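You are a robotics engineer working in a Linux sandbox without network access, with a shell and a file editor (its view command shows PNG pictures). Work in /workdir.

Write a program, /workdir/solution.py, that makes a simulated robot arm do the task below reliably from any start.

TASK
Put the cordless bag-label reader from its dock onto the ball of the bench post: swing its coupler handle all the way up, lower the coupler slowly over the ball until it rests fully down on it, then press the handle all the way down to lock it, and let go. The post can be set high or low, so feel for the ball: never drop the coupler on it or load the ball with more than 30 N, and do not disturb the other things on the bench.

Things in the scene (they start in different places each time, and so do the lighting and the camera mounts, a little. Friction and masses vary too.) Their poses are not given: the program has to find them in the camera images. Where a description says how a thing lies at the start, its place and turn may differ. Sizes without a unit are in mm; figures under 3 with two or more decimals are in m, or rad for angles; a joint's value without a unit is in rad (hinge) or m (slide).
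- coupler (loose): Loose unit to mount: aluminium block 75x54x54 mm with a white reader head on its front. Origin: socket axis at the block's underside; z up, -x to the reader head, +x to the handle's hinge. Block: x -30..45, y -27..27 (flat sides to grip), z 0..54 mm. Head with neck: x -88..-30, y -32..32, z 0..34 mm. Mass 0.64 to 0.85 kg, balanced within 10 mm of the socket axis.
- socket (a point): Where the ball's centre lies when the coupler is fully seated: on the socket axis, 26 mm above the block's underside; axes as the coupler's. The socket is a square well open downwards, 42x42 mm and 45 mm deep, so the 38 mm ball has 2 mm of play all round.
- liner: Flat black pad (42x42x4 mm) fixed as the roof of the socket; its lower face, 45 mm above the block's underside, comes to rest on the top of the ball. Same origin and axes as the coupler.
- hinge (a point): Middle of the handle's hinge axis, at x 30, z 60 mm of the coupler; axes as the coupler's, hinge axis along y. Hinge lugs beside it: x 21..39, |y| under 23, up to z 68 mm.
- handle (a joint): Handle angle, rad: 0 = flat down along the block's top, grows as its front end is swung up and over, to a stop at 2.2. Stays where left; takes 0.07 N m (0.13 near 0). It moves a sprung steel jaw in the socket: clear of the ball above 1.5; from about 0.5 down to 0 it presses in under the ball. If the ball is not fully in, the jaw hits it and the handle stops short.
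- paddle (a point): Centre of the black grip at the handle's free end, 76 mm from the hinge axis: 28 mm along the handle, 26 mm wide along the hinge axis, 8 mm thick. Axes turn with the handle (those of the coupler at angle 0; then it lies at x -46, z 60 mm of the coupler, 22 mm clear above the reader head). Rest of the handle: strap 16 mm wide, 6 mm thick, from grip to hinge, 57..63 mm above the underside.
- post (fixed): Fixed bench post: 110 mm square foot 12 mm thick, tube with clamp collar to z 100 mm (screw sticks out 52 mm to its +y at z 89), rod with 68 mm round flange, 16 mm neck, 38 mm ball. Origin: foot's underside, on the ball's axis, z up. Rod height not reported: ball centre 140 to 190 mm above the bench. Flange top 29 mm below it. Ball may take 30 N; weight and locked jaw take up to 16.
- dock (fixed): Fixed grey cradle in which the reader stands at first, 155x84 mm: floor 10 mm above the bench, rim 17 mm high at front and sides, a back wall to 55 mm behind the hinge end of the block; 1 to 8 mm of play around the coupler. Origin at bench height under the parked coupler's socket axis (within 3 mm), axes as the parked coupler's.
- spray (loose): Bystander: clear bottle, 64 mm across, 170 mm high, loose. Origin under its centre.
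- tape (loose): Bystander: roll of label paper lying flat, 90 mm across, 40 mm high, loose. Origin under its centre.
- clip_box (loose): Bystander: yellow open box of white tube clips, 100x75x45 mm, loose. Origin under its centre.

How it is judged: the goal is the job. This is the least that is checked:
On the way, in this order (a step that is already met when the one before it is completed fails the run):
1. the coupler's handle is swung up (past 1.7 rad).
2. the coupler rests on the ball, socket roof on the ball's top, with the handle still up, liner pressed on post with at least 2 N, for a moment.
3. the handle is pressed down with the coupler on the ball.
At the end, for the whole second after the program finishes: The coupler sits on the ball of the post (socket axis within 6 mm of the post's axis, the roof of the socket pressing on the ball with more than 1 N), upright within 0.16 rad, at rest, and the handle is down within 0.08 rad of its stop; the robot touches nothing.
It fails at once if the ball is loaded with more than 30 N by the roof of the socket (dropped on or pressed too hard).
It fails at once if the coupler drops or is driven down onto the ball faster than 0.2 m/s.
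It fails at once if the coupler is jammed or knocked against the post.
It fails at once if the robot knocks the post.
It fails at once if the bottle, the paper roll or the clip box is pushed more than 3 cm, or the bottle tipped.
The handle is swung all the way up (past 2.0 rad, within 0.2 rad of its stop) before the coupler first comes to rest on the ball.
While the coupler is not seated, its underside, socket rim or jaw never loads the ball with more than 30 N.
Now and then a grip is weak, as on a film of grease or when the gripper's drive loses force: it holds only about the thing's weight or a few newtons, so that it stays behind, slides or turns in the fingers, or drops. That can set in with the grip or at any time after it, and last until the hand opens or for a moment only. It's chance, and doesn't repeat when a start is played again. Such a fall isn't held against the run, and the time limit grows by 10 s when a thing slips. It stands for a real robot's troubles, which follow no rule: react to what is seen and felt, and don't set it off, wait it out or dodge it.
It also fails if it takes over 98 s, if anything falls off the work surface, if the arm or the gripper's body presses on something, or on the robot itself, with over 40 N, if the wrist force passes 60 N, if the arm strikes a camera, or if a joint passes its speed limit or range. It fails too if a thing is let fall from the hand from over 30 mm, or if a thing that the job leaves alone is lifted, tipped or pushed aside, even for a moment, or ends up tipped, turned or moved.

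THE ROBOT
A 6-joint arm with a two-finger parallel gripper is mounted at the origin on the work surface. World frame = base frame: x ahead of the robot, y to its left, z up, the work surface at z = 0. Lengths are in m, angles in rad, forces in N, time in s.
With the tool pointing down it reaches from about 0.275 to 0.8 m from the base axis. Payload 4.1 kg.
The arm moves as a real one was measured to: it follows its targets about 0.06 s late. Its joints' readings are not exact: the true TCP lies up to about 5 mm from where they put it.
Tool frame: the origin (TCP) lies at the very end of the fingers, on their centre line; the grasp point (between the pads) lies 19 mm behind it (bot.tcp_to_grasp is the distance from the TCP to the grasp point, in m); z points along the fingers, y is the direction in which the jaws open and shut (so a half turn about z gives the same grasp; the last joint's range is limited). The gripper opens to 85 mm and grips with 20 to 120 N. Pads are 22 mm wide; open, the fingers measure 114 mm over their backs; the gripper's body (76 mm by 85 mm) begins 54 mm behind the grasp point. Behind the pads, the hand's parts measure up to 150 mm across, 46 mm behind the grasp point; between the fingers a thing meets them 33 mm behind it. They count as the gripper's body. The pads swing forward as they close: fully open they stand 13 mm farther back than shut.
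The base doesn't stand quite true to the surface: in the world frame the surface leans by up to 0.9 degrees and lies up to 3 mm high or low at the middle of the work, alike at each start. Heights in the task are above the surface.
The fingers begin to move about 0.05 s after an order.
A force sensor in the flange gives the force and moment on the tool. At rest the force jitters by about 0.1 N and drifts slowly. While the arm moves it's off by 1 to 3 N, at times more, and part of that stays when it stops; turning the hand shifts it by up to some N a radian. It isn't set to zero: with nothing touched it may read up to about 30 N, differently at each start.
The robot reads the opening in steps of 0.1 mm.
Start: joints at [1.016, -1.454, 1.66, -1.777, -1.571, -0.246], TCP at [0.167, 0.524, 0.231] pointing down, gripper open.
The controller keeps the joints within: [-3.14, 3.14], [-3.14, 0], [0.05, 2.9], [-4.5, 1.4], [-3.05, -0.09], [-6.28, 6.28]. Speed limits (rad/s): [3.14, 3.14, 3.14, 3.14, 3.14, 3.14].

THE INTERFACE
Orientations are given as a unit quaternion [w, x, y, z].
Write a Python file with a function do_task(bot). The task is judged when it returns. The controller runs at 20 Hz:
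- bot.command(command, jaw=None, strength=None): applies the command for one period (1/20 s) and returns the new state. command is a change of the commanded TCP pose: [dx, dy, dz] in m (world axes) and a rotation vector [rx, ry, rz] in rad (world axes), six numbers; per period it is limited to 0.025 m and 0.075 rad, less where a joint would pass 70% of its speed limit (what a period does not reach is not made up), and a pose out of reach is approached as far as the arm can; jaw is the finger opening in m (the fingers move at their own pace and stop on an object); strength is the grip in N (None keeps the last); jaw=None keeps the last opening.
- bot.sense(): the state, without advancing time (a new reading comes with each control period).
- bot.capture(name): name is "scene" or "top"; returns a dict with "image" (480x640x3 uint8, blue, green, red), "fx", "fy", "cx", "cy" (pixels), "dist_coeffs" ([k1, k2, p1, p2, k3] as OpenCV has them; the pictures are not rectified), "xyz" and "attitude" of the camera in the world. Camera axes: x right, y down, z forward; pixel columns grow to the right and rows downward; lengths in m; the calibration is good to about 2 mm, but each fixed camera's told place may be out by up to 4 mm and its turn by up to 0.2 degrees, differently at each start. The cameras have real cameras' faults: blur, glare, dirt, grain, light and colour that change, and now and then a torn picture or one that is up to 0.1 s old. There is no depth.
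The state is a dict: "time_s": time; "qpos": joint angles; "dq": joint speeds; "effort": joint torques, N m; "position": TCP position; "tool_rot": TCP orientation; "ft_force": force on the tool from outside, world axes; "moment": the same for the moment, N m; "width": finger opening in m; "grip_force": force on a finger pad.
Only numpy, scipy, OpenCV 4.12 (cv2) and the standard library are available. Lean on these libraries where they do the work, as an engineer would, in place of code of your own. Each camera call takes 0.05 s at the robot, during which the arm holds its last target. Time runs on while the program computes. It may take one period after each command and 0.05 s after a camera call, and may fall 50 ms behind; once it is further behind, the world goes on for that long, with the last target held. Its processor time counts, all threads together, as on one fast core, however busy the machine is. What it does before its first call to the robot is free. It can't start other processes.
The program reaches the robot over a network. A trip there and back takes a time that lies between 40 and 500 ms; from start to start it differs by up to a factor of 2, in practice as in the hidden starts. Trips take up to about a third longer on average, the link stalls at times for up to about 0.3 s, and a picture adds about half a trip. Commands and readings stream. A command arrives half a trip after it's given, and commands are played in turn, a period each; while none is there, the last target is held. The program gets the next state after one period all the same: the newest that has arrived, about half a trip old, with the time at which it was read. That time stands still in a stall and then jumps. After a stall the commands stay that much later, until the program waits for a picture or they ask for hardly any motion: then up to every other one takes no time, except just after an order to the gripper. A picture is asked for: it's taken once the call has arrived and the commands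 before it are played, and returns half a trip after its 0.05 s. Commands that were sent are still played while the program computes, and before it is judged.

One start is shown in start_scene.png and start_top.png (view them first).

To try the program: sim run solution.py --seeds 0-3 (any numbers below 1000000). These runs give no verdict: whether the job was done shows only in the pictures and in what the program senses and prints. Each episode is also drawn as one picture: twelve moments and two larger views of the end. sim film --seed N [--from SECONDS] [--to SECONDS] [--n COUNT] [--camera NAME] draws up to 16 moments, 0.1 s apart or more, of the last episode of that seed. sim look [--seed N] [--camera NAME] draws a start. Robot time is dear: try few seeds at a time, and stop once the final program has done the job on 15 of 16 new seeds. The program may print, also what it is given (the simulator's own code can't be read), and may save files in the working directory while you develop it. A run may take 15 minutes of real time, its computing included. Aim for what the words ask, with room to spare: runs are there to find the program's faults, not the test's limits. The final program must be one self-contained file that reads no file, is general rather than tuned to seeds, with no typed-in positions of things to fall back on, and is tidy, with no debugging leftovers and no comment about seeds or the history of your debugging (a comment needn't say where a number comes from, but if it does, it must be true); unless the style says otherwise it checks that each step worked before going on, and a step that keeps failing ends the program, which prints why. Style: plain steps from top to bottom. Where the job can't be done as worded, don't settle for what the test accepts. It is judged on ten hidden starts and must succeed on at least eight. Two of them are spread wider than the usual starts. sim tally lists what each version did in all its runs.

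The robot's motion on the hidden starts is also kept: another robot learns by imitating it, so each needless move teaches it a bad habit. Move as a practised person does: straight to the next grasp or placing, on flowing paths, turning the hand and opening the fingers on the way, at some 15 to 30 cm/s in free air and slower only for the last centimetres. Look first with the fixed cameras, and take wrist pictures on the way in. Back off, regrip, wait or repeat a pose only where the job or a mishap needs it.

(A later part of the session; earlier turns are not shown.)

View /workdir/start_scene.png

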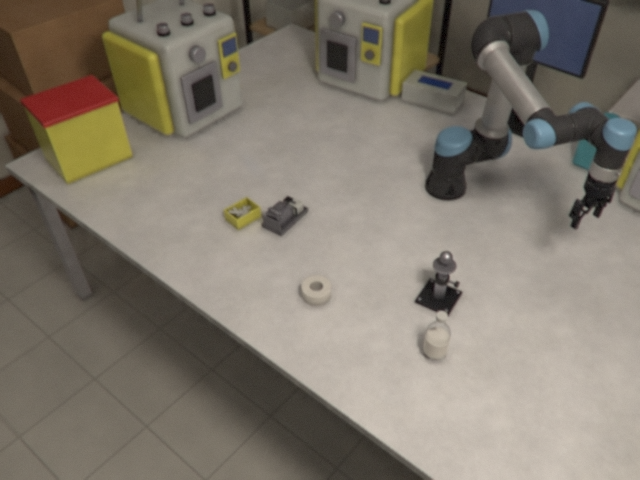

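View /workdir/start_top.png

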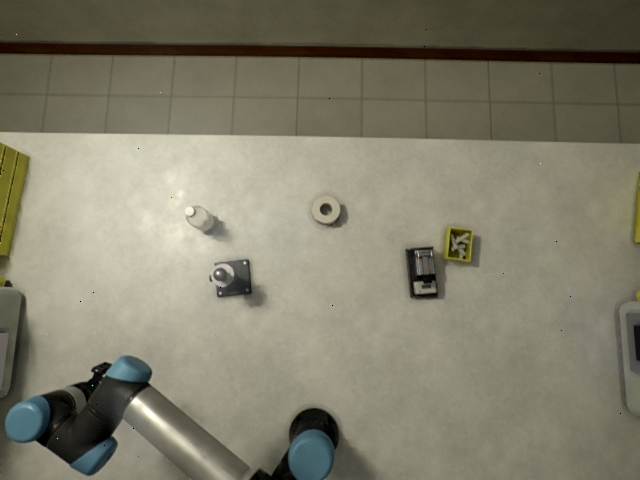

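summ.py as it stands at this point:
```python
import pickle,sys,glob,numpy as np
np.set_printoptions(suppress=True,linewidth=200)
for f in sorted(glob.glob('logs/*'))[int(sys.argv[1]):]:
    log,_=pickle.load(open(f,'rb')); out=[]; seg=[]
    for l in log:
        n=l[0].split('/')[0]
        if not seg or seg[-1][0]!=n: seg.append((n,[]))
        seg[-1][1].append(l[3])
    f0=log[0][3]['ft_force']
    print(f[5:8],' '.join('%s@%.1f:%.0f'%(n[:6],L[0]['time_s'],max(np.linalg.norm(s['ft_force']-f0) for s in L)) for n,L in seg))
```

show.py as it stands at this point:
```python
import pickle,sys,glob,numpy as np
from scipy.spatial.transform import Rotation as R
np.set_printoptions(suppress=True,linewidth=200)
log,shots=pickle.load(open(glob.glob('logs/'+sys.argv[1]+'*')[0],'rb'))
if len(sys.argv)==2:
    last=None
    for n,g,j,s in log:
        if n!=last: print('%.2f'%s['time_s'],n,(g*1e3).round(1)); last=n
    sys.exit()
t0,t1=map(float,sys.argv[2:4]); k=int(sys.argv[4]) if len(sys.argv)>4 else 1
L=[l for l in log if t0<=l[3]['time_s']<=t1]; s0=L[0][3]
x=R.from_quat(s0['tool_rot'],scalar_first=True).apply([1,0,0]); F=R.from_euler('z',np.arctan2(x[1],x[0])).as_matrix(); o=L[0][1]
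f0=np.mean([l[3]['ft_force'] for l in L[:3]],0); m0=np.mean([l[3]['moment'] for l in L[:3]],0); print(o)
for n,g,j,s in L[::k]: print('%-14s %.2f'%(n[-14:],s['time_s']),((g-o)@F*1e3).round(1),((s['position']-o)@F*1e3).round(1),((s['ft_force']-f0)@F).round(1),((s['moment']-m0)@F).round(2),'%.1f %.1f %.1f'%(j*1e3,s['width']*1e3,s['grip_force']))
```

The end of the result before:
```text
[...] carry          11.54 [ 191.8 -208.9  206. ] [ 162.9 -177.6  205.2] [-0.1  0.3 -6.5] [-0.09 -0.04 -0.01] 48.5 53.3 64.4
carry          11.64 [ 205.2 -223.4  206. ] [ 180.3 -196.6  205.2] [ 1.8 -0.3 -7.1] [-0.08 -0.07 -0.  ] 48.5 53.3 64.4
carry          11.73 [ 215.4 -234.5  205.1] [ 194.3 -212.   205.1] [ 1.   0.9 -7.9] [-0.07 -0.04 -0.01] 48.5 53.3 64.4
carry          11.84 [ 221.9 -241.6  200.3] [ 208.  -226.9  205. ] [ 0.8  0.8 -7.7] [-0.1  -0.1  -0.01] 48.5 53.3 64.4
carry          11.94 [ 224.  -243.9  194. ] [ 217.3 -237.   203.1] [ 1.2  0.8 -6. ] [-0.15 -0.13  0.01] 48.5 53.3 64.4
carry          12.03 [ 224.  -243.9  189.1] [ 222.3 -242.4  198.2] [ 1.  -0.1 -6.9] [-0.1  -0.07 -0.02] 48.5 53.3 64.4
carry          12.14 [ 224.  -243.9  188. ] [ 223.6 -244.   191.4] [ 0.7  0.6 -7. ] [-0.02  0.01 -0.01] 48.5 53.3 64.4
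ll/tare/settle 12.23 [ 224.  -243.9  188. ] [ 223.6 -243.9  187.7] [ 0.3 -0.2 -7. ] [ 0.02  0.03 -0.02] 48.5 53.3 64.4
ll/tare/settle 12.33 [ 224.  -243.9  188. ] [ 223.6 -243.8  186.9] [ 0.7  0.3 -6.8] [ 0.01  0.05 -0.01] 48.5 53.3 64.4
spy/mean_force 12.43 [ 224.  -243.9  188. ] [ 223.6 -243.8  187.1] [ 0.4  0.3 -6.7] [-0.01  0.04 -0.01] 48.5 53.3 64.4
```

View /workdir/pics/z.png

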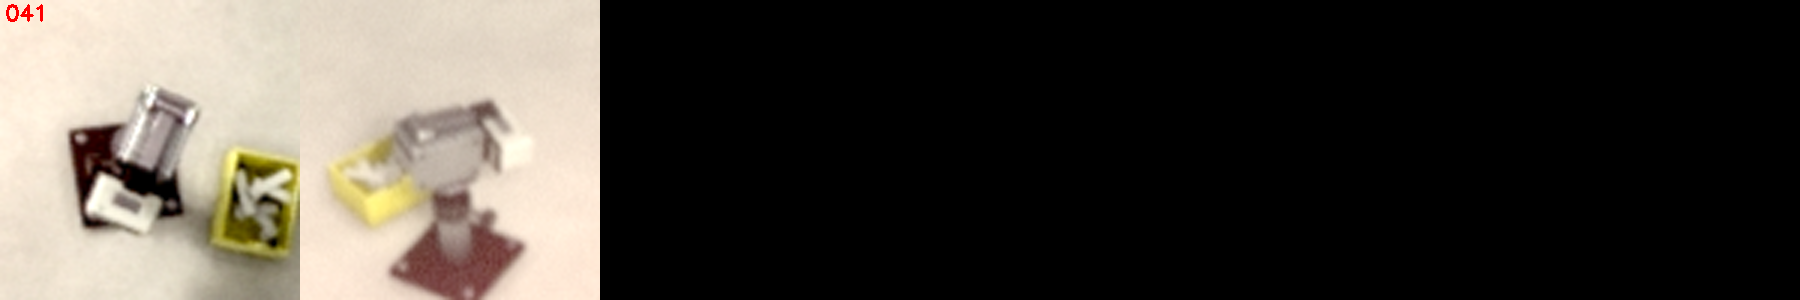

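```bash
cd /workdir; echo "PLAN={720:('carry',2,7,0.0545)}" > plan.py; cat solution.py wrap.py inj.py plan.py > x.py; sim run x.py --seeds 3 | grep -v drawn; python3 summ.py 42; python3 show.py 042 9.6 12 1 | cut -c1-150
```

```text
seed 3: ran (33.46 s, 0.29 s of it while the program computed)
  peaks (forces smoothed over 0.04 s; joint_speed as a share of its limit): {'wrist_N': 15.97, 'joint_speed': 0.39}
  printed:
    The reader stayed behind; gripping again.
     touch [ 0.   0.  -2.4] [-2.2  0.2 10.1]
     pressed 59.9 [-2.3 -0.   8.7]
    The reader is on the ball and locked.
    END 28.1
    /workdir/logs/042_720.pkl
1 run
042 reach@1.3:5 pinch_@4.5:8 swing_@5.4:17 glide@8.0:5 grip_b@9.3:9 carry@9.7:11 let_go@10.3:19 glide@10.6:4 grip_b@11.1:10 carry@11.7:12 lower_@14.1:9 let_go@21.5:4 get_be@21.7:5 lock_h@23.2:9 glide@27.5:10 settle@30.8:4
[0.47410874 0.06135657 0.028     ]
grip_block     9.62 [0. 0. 0.] [ 0.2 -0.1  0.3] [ 0.1 -0.6 -0.1] [-0.07 -0.03 -0.01] 48.5 53.3 61.9
carry          9.67 [0.  0.  1.1] [ 0.2 -0.1  0.3] [-0.2  0.2  0.1] [0.03 0.04 0.01] 48.5 53.3 62.1
carry          9.72 [0.  0.  4.1] [ 0.2 -0.1  0.3] [0.1 0.4 0. ] [ 0.03 -0.01 -0.  ] 48.5 53.3 62.1
carry          9.77 [0. 0. 9.] [-0.  -0.1  0.5] [  2.    1.7 -14.3] [ 0.71 -0.54  0.07] 48.5 53.3 64.1
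carry          9.81 [ 0.   0.  15.5] [-0.6 -0.2  1.5] [  1.    1.1 -16.4] [ 0.64 -0.3   0.07] 48.5 53.3 64.3
carry          9.87 [ 0.   0.  23.5] [-0.8 -0.2  5.3] [  0.8   0.8 -13.7] [ 0.52 -0.38  0.05] 48.5 54.2 3.8
carry/brake    9.92 [ 0.   0.  28.7] [-0.4 -0.1 11.2] [-1.8  6.7 -8.1] [1.96 0.55 0.25] 48.5 54.5 2.4
carry/brake    9.97 [ 0.   0.  31.2] [-0.4  0.  18.3] [ 1.7  1.6 -9.4] [ 1.   -0.43  0.09] 48.5 54.5 0.5
carry/brake    10.02 [ 0.  0. 32.] [ 0.   0.1 25.2] [ 1.1  1.9 -6.7] [ 0.69 -0.49  0.08] 48.5 54.5 0.0
y/brake/settle 10.07 [ 0.  0. 32.] [ 0.3  0.1 29.8] [ 1.4  1.9 -6.5] [ 0.67 -0.46  0.07] 48.5 54.5 0.0
y/brake/settle 10.12 [ 0.  0. 32.] [ 0.3  0.1 31.8] [ 1.3  1.2 -6.6] [ 0.67 -0.47  0.08] 48.5 54.5 0.0
y/brake/settle 10.16 [ 0.  0. 32.] [ 0.2  0.1 32.3] [ 1.8  1.2 -6.6] [ 0.68 -0.48  0.06] 48.5 54.5 0.0
y/brake/settle 10.21 [ 0.  0. 32.] [ 0.1  0.  32.2] [ 1.7  1.  -6.8] [ 0.69 -0.48  0.07] 48.5 54.0 0.0
let_go         10.27 [ 0.  0. 32.] [ 0.6 -0.3 32.7] [ 0.6 -5.7  9.3] [-1.13 -0.01  0.04] 76.0 49.0 7.9
let_go         10.32 [ 0.  0. 32.] [ 0.7 -0.2 32.8] [ 0.4 -3.7  5.8] [-0.74 -0.17  0.07] 76.0 48.7 6.5
let_go         10.37 [ 0.  0. 32.] [ 0.7 -0.2 32.7] [ 1.7  3.4 -3.3] [ 1.24 -0.67  0.08] 76.0 50.0 1.9
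let_go         10.42 [ 0.  0. 32.] [ 0.2 -0.  32.3] [ 0.9  0.8 -7.3] [ 0.68 -0.43  0.07] 76.0 56.8 0.0
let_go         10.46 [ 0.  0. 32.] [ 0.  -0.  32.1] [ 0.8  0.8 -6.9] [ 0.66 -0.46  0.07] 76.0 62.9 0.0
let_go         10.52 [ 0.  0. 32.] [ 0. -0. 32.] [ 1.1  0.8 -6.8] [ 0.68 -0.49  0.09] 76.0 71.2 0.0
let_go         10.57 [ 0.  0. 32.] [ 0. -0. 32.] [ 1.   1.3 -6.9] [ 0.68 -0.47  0.09] 76.0 75.8 0.0
glide          10.62 [ 0.   0.  31.2] [ 0. -0. 32.] [ 0.8  0.7 -6.9] [ 0.68 -0.47  0.08] 76.0 75.9 0.0
glide          10.67 [ 0.  0. 29.] [-0.  0. 32.] [ 1.3  0.8 -6.8] [ 0.66 -0.47  0.1 ] 76.0 75.9 0.0
glide          10.72 [ 0.   0.  25.8] [ 0.1  0.  31.7] [ 1.5  0.9 -7. ] [ 0.66 -0.46  0.07] 76.0 75.9 0.0
glide          10.77 [ 0.   0.  21.8] [ 0.1  0.  30.4] [ 1.4  1.  -6.5] [ 0.68 -0.45  0.07] 76.0 75.9 0.0
glide          10.82 [ 0.   0.  17.3] [ 0.1  0.  27.8] [ 1.2  1.6 -5.7] [ 0.68 -0.45  0.09] 76.0 75.9 0.0
glide          10.87 [ 0.   0.  12.8] [ 0.1  0.  24.3] [ 1.7  0.9 -6.5] [ 0.68 -0.5   0.09] 76.0 75.9 0.0
glide          10.91 [0.  0.  8.5] [ 0.1  0.  20.8] [ 1.5  1.  -5.9] [ 0.69 -0.48  0.1 ] 76.0 75.9 0.0
glide          10.97 [0.  0.  4.8] [ 0.1  0.  15.6] [ 1.6  1.3 -6.6] [ 0.68 -0.47  0.08] 76.0 75.9 0.0
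glide          11.02 [0.  0.  1.9] [ 0.   0.  11.2] [ 2.   1.1 -6.5] [ 0.68 -0.46  0.07] 76.0 75.9 0.0
glide          11.06 [0.  0.  0.3] [-0.  -0.   7.7] [ 0.8  1.4 -5.8] [ 0.67 -0.48  0.06] 76.0 75.9 0.0
glide          11.08 [0. 0. 0.] [-0.1 -0.   5.8] [ 1.6  2.  -7.9] [ 0.67 -0.47  0.08] 76.0 75.9 0.0
grip_block     11.08 [0. 0. 0.] [-0.1 -0.   5.8] [ 1.6  2.  -7.9] [ 0.67 -0.47  0.08] 56.0 75.9 0.0
grip_block     11.22 [0. 0. 0.] [-0.2 -0.1  0.2] [ 1.5  0.9 -7.1] [ 0.67 -0.47  0.06] 56.0 75.9 0.0
grip_block     11.26 [0. 0. 0.] [-0.1 -0.   0.1] [ 1.6  1.  -6.6] [ 0.69 -0.48  0.06] 55.0 75.9 0.0
grip_block     11.31 [0. 0. 0.] [-0. -0. -0.] [ 1.6  1.1 -6.9] [ 0.69 -0.49  0.08] 54.0 75.9 0.0
grip_block     11.36 [0. 0. 0.] [-0. -0. -0.] [ 1.5  1.  -7. ] [ 0.69 -0.47  0.07] 53.0 71.3 0.0
grip_block     11.42 [0. 0. 0.] [-0. -0. -0.] [ 1.7  0.8 -6.7] [ 0.68 -0.48  0.07] 51.0 63.2 0.0
grip_block     11.47 [0. 0. 0.] [-0.  0. -0.] [-0.1  7.  -1.3] [ 2.54 -0.38  0.13] 48.5 56.2 3.7
grip_block     11.52 [0. 0. 0.] [0.2 0.1 0.2] [-0.2  2.4 -2.2] [ 0.82 -0.08  0.05] 48.5 54.2 8.5
grip_block     11.56 [0. 0. 0.] [0.2 0.1 0.3] [-1.   1.9 -0.1] [0.62 0.19 0.07] 48.5 53.7 35.8
grip_block     11.62 [0. 0. 0.] [0.3 0.2 0.5] [-0.9  1.7  2.7] [0.54 0.17 0.01] 48.5 53.3 61.6
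carry          11.66 [0.  0.  1.1] [0.3 0.1 0.4] [-1.1  1.9  2.5] [0.53 0.22 0.05] 48.5 53.3 61.6
carry          11.71 [0.  0.  4.1] [0.3 0.1 0.4] [-1.3  2.2  2.6] [0.54 0.2  0.01] 48.5 53.3 61.6
carry          11.77 [0. 0. 9.] [0.3 0.1 0.4] [-0.9  1.7  2.4] [0.53 0.2  0.03] 48.5 53.3 61.6
carry          11.82 [ 0.   0.  15.5] [0.2 0.1 0.6] [  3.3   1.8 -11.3] [ 0.81 -0.9   0.1 ] 48.5 53.3 63.3
carry          11.87 [ 0.   0.  23.5] [-0.5 -0.1  1.3] [  1.5   1.4 -17.3] [ 0.64 -0.27  0.08] 48.5 53.3 64.1
carry          11.92 [ 0.   0.  32.7] [-0.8 -0.2  4. ] [  1.9   1.7 -16.3] [ 0.65 -0.37  0.07] 48.5 53.3 64.1
carry          11.96 [ 0.  0. 43.] [-0.8 -0.2  7.9] [  1.5   1.8 -17.3] [ 0.67 -0.39  0.1 ] 48.5 53.3 64.1
```

```bash
cd /workdir; sim run solution.py --seeds 200-203
```

```text
seed 200: ran (28.89 s, 0.42 s of it while the program computed)
  peaks (forces smoothed over 0.04 s; joint_speed as a share of its limit): {'wrist_N': 13.43, 'joint_speed': 0.28}
  printed:
    The reader is on the ball and locked.
seed 201: ran (32.4 s, 0.38 s of it while the program computed)
  peaks (forces smoothed over 0.04 s; joint_speed as a share of its limit): {'wrist_N': 12.51, 'joint_speed': 0.32}
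  printed:
    The reader is on the ball and locked.
seed 202: ran (31.65 s, 0.57 s of it while the program computed)
  peaks (forces smoothed over 0.04 s; joint_speed as a share of its limit): {'wrist_N': 12.4, 'joint_speed': 0.22}
  printed:
    The reader is on the ball and locked.
seed 203: ran (31.72 s, 0.37 s of it while the program computed)
  peaks (forces smoothed over 0.04 s; joint_speed as a share of its limit): {'wrist_N': 13.61, 'joint_speed': 0.24}
  printed:
    The reader is on the ball and locked.
seed 200 drawn, picture: /workdir/pics/film_104_200.png
seed 201 drawn, picture: /workdir/pics/film_104_201.png
seed 202 drawn, picture: /workdir/pics/film_104_202.png
seed 203 drawn, picture: /workdir/pics/film_104_203.png
4 run
```

View /workdir/pics/film_104_200.png

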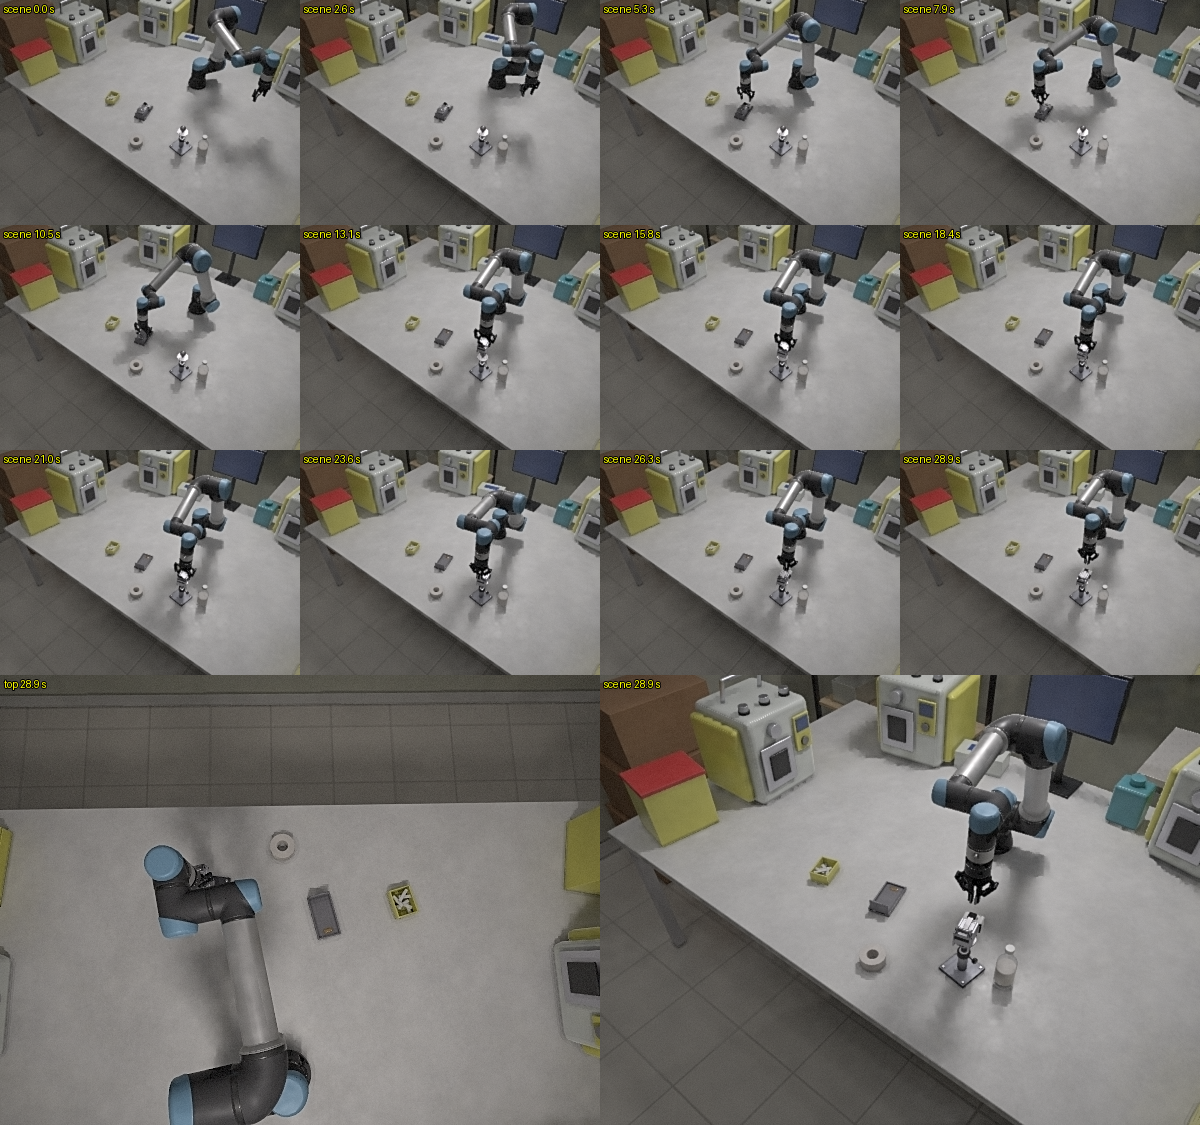

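```bash
cd /workdir; sim run solution.py --seeds 204-209 | grep -v drawn; cat > ends.py <<'E'
import cv2,sys,glob,numpy as np
ims=[]
for s in sys.argv[1:]:
    im=cv2.imread(sorted(glob.glob(f'pics/film_*_{s}.png'))[-1])[675:,600:][130:370,150:480]
    im=cv2.resize(im,None,fx=1.8,fy=1.8,interpolation=cv2.INTER_CUBIC); cv2.putText(im,s,(5,25),0,.8,(0,0,255),2); ims.append(im)
while len(ims)%3: ims.append(ims[0]*0)
cv2.imwrite('pics/e.png',np.vstack([np.hstack(ims[i:i+3]) for i in range(0,len(ims),3)]))
E
python3 ends.py 201 202 203 204 205 206 207 208 209
```

View /workdir/pics/e.png

```text
seed 204: ran (31.34 s, 0.38 s of it while the program computed)
  peaks (forces smoothed over 0.04 s; joint_speed as a share of its limit): {'wrist_N': 10.9, 'joint_speed': 0.28}
  printed:
    The reader is on the ball and locked.
seed 205: ran (32.79 s, 0.08 s of it while the program computed)
  peaks (forces smoothed over 0.04 s; joint_speed as a share of its limit): {'wrist_N': 14.36, 'joint_speed': 0.3}
  printed:
    The reader is on the ball and locked.
seed 206: ran (32.34 s, 0.18 s of it while the program computed)
  peaks (forces smoothed over 0.04 s; joint_speed as a share of its limit): {'wrist_N': 13.77, 'joint_speed': 0.23}
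  printed:
    The reader is on the ball and locked.
seed 207: ran (32.6 s, 0.27 s of it while the program computed)
  peaks (forces smoothed over 0.04 s; joint_speed as a share of its limit): {'wrist_N': 12.92, 'joint_speed': 0.27}
  printed:
    The reader is on the ball and locked.
seed 208: ran (34.93 s, 0.26 s of it while the program computed)
  peaks (forces smoothed over 0.04 s; joint_speed as a share of its limit): {'wrist_N': 16.5, 'joint_speed': 0.27}
  printed:
    The reader stayed behind; gripping again.
    The reader is on the ball and locked.
seed 209: ran (31.02 s, 0.22 s of it while the program computed)
  peaks (forces smoothed over 0.04 s; joint_speed as a share of its limit): {'wrist_N': 15.33, 'joint_speed': 0.21}
  printed:
    The reader stayed behind; gripping again.
    The reader is on the ball and locked.
6 run
```

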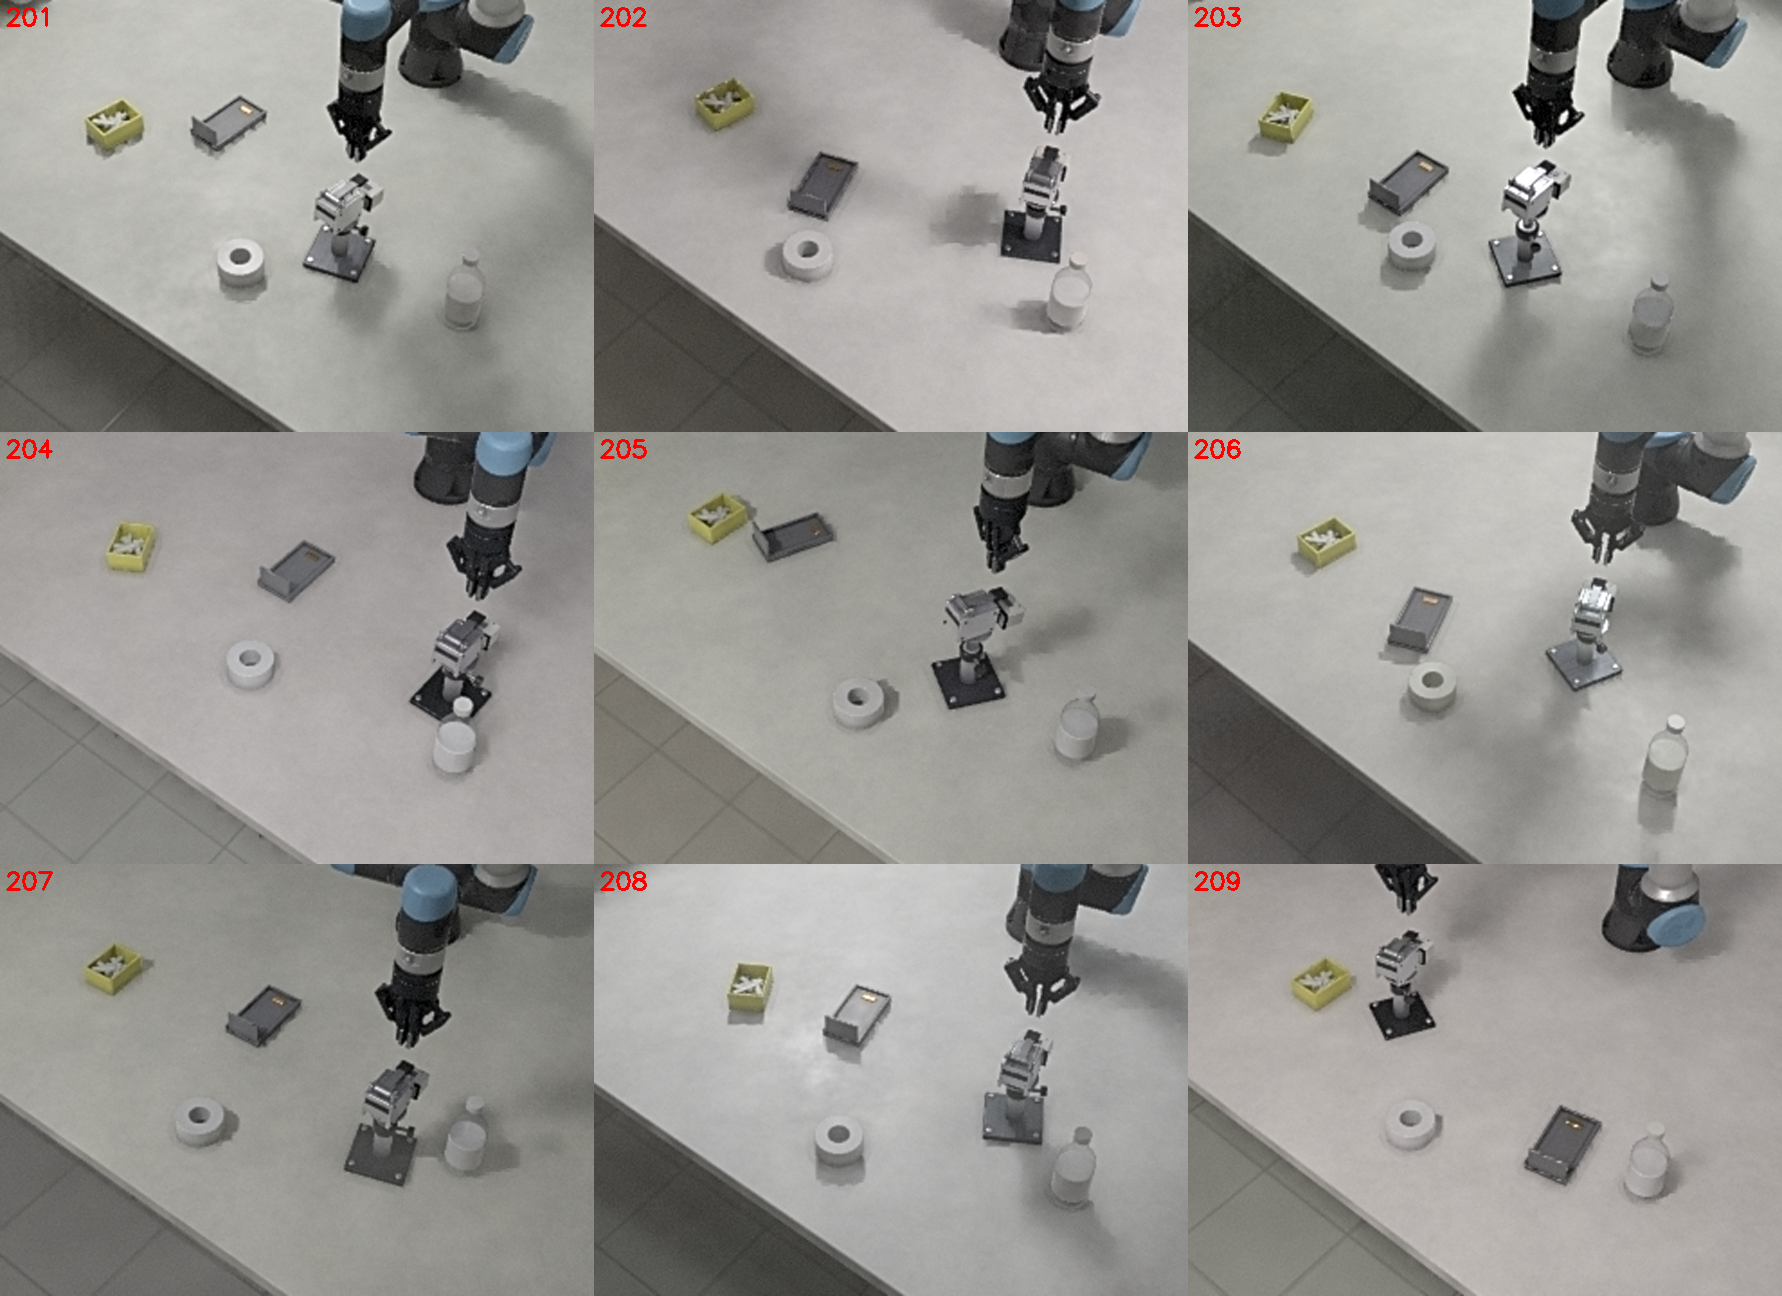

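```bash
cd /workdir; sim run solution.py --seeds 210-215 | grep -v drawn; python3 ends.py 210 211 212 213 214 215; sim tally | tail -7
```

View /workdir/pics/e.png

```text
seed 210: ran (28.3 s, 0.25 s of it while the program computed)
  peaks (forces smoothed over 0.04 s; joint_speed as a share of its limit): {'wrist_N': 12.7, 'joint_speed': 0.23}
  printed:
    The reader is on the ball and locked.
seed 211: ran (30.36 s, 0.33 s of it while the program computed)
  peaks (forces smoothed over 0.04 s; joint_speed as a share of its limit): {'wrist_N': 14.06, 'joint_speed': 0.26}
  printed:
    The reader is on the ball and locked.
seed 212: ran (30.9 s, 0.15 s of it while the program computed)
  peaks (forces smoothed over 0.04 s; joint_speed as a share of its limit): {'wrist_N': 14.18, 'joint_speed': 0.21}
  printed:
    The reader is on the ball and locked.
seed 213: ran (27.75 s, 0.28 s of it while the program computed)
  peaks (forces smoothed over 0.04 s; joint_speed as a share of its limit): {'wrist_N': 18.31, 'joint_speed': 0.21}
  printed:
    The reader is on the ball and locked.
seed 214: ran (32.57 s, 0.07 s of it while the program computed)
  peaks (forces smoothed over 0.04 s; joint_speed as a share of its limit): {'wrist_N': 14.52, 'joint_speed': 0.22}
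  printed:
    The reader is on the ball and locked.
seed 215: ran (30.27 s, 0.26 s of it while the program computed)
  peaks (forces smoothed over 0.04 s; joint_speed as a share of its limit): {'wrist_N': 14.17, 'joint_speed': 0.23}
  printed:
    The reader is on the ball and locked.
6 run
version 13, x.py: 4 runs, on seeds 12,15,114,120; peak wrist force 18 N, highest fall 14 mm, largest shift of a thing to be left alone 0 mm
version 14, x.py: 8 runs, on seeds 15,110-112,121-122,124,126; peak wrist force 17 N, highest fall 1 mm, largest shift of a thing to be left alone 0 mm
version 15, x.py: 3 runs, on seeds 0-2; peak wrist force 20 N, highest fall 1 mm, largest shift of a thing to be left alone 0 mm
version 16, x.py: 1 runs, on seeds 3; peak wrist force 60 N, highest fall 0 mm, largest shift of a thing to be left alone 0 mm
version 17, x.py: 1 runs, on seeds 3; peak wrist force 17 N, highest fall 0 mm, largest shift of a thing to be left alone 0 mm
version 18, x.py: 1 runs, on seeds 3; peak wrist force 16 N, highest fall 1 mm, largest shift of a thing to be left alone 0 mm
version 19, solution.py as it stands: 16 runs, on seeds 200-215; peak wrist force 18 N, highest fall 1 mm, largest shift of a thing to be left alone 0 mm
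```

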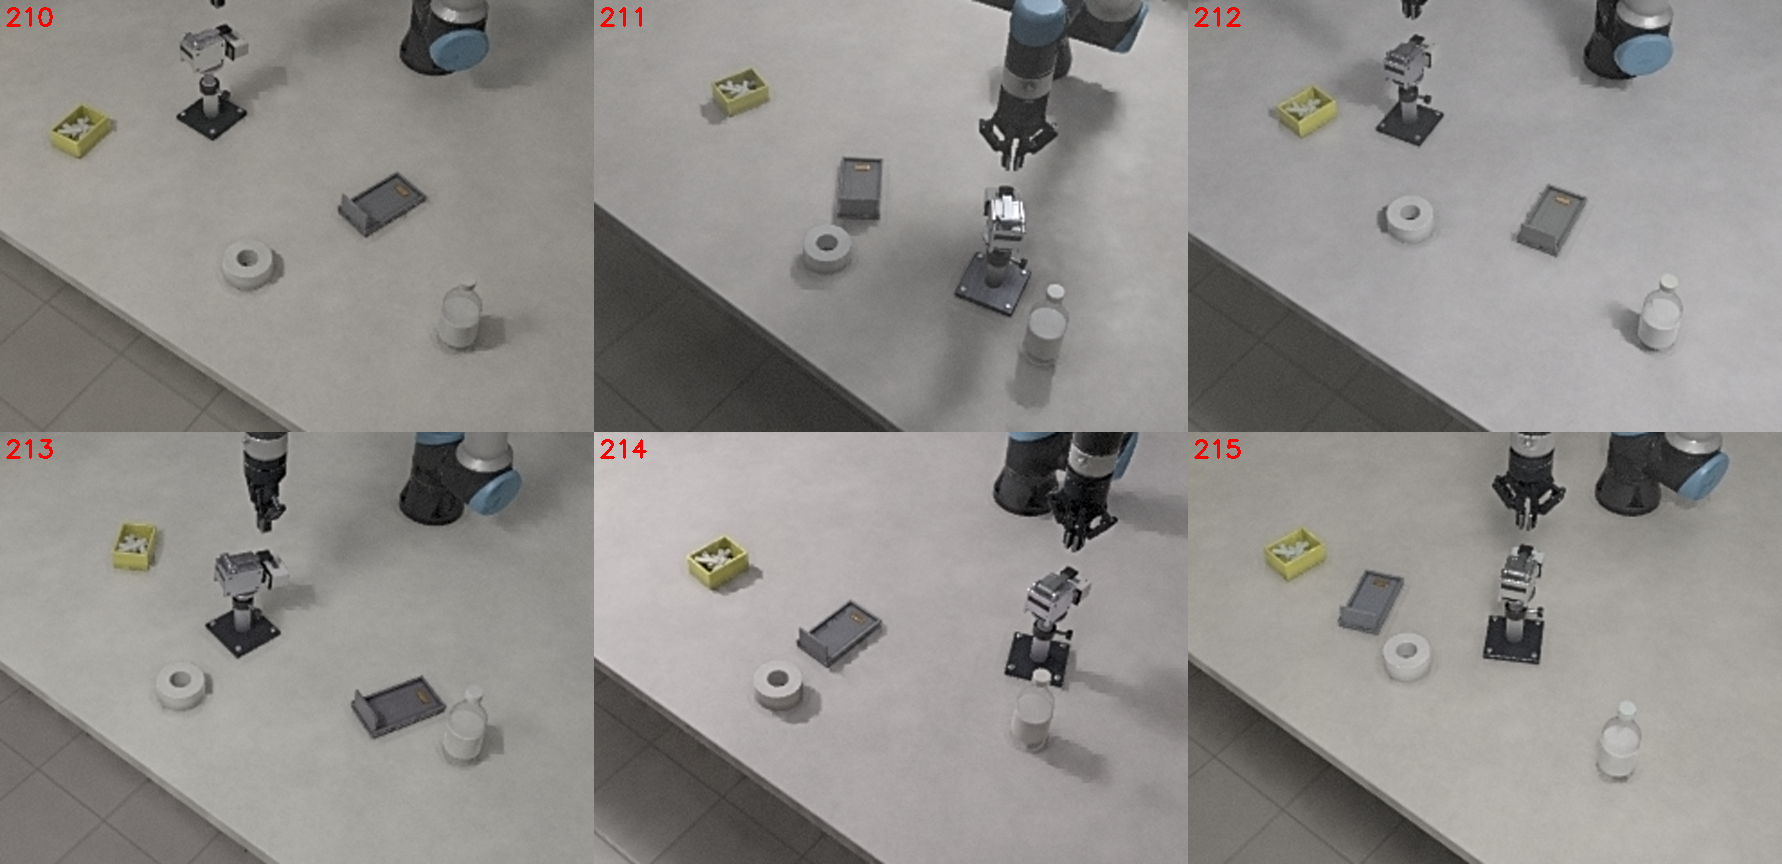

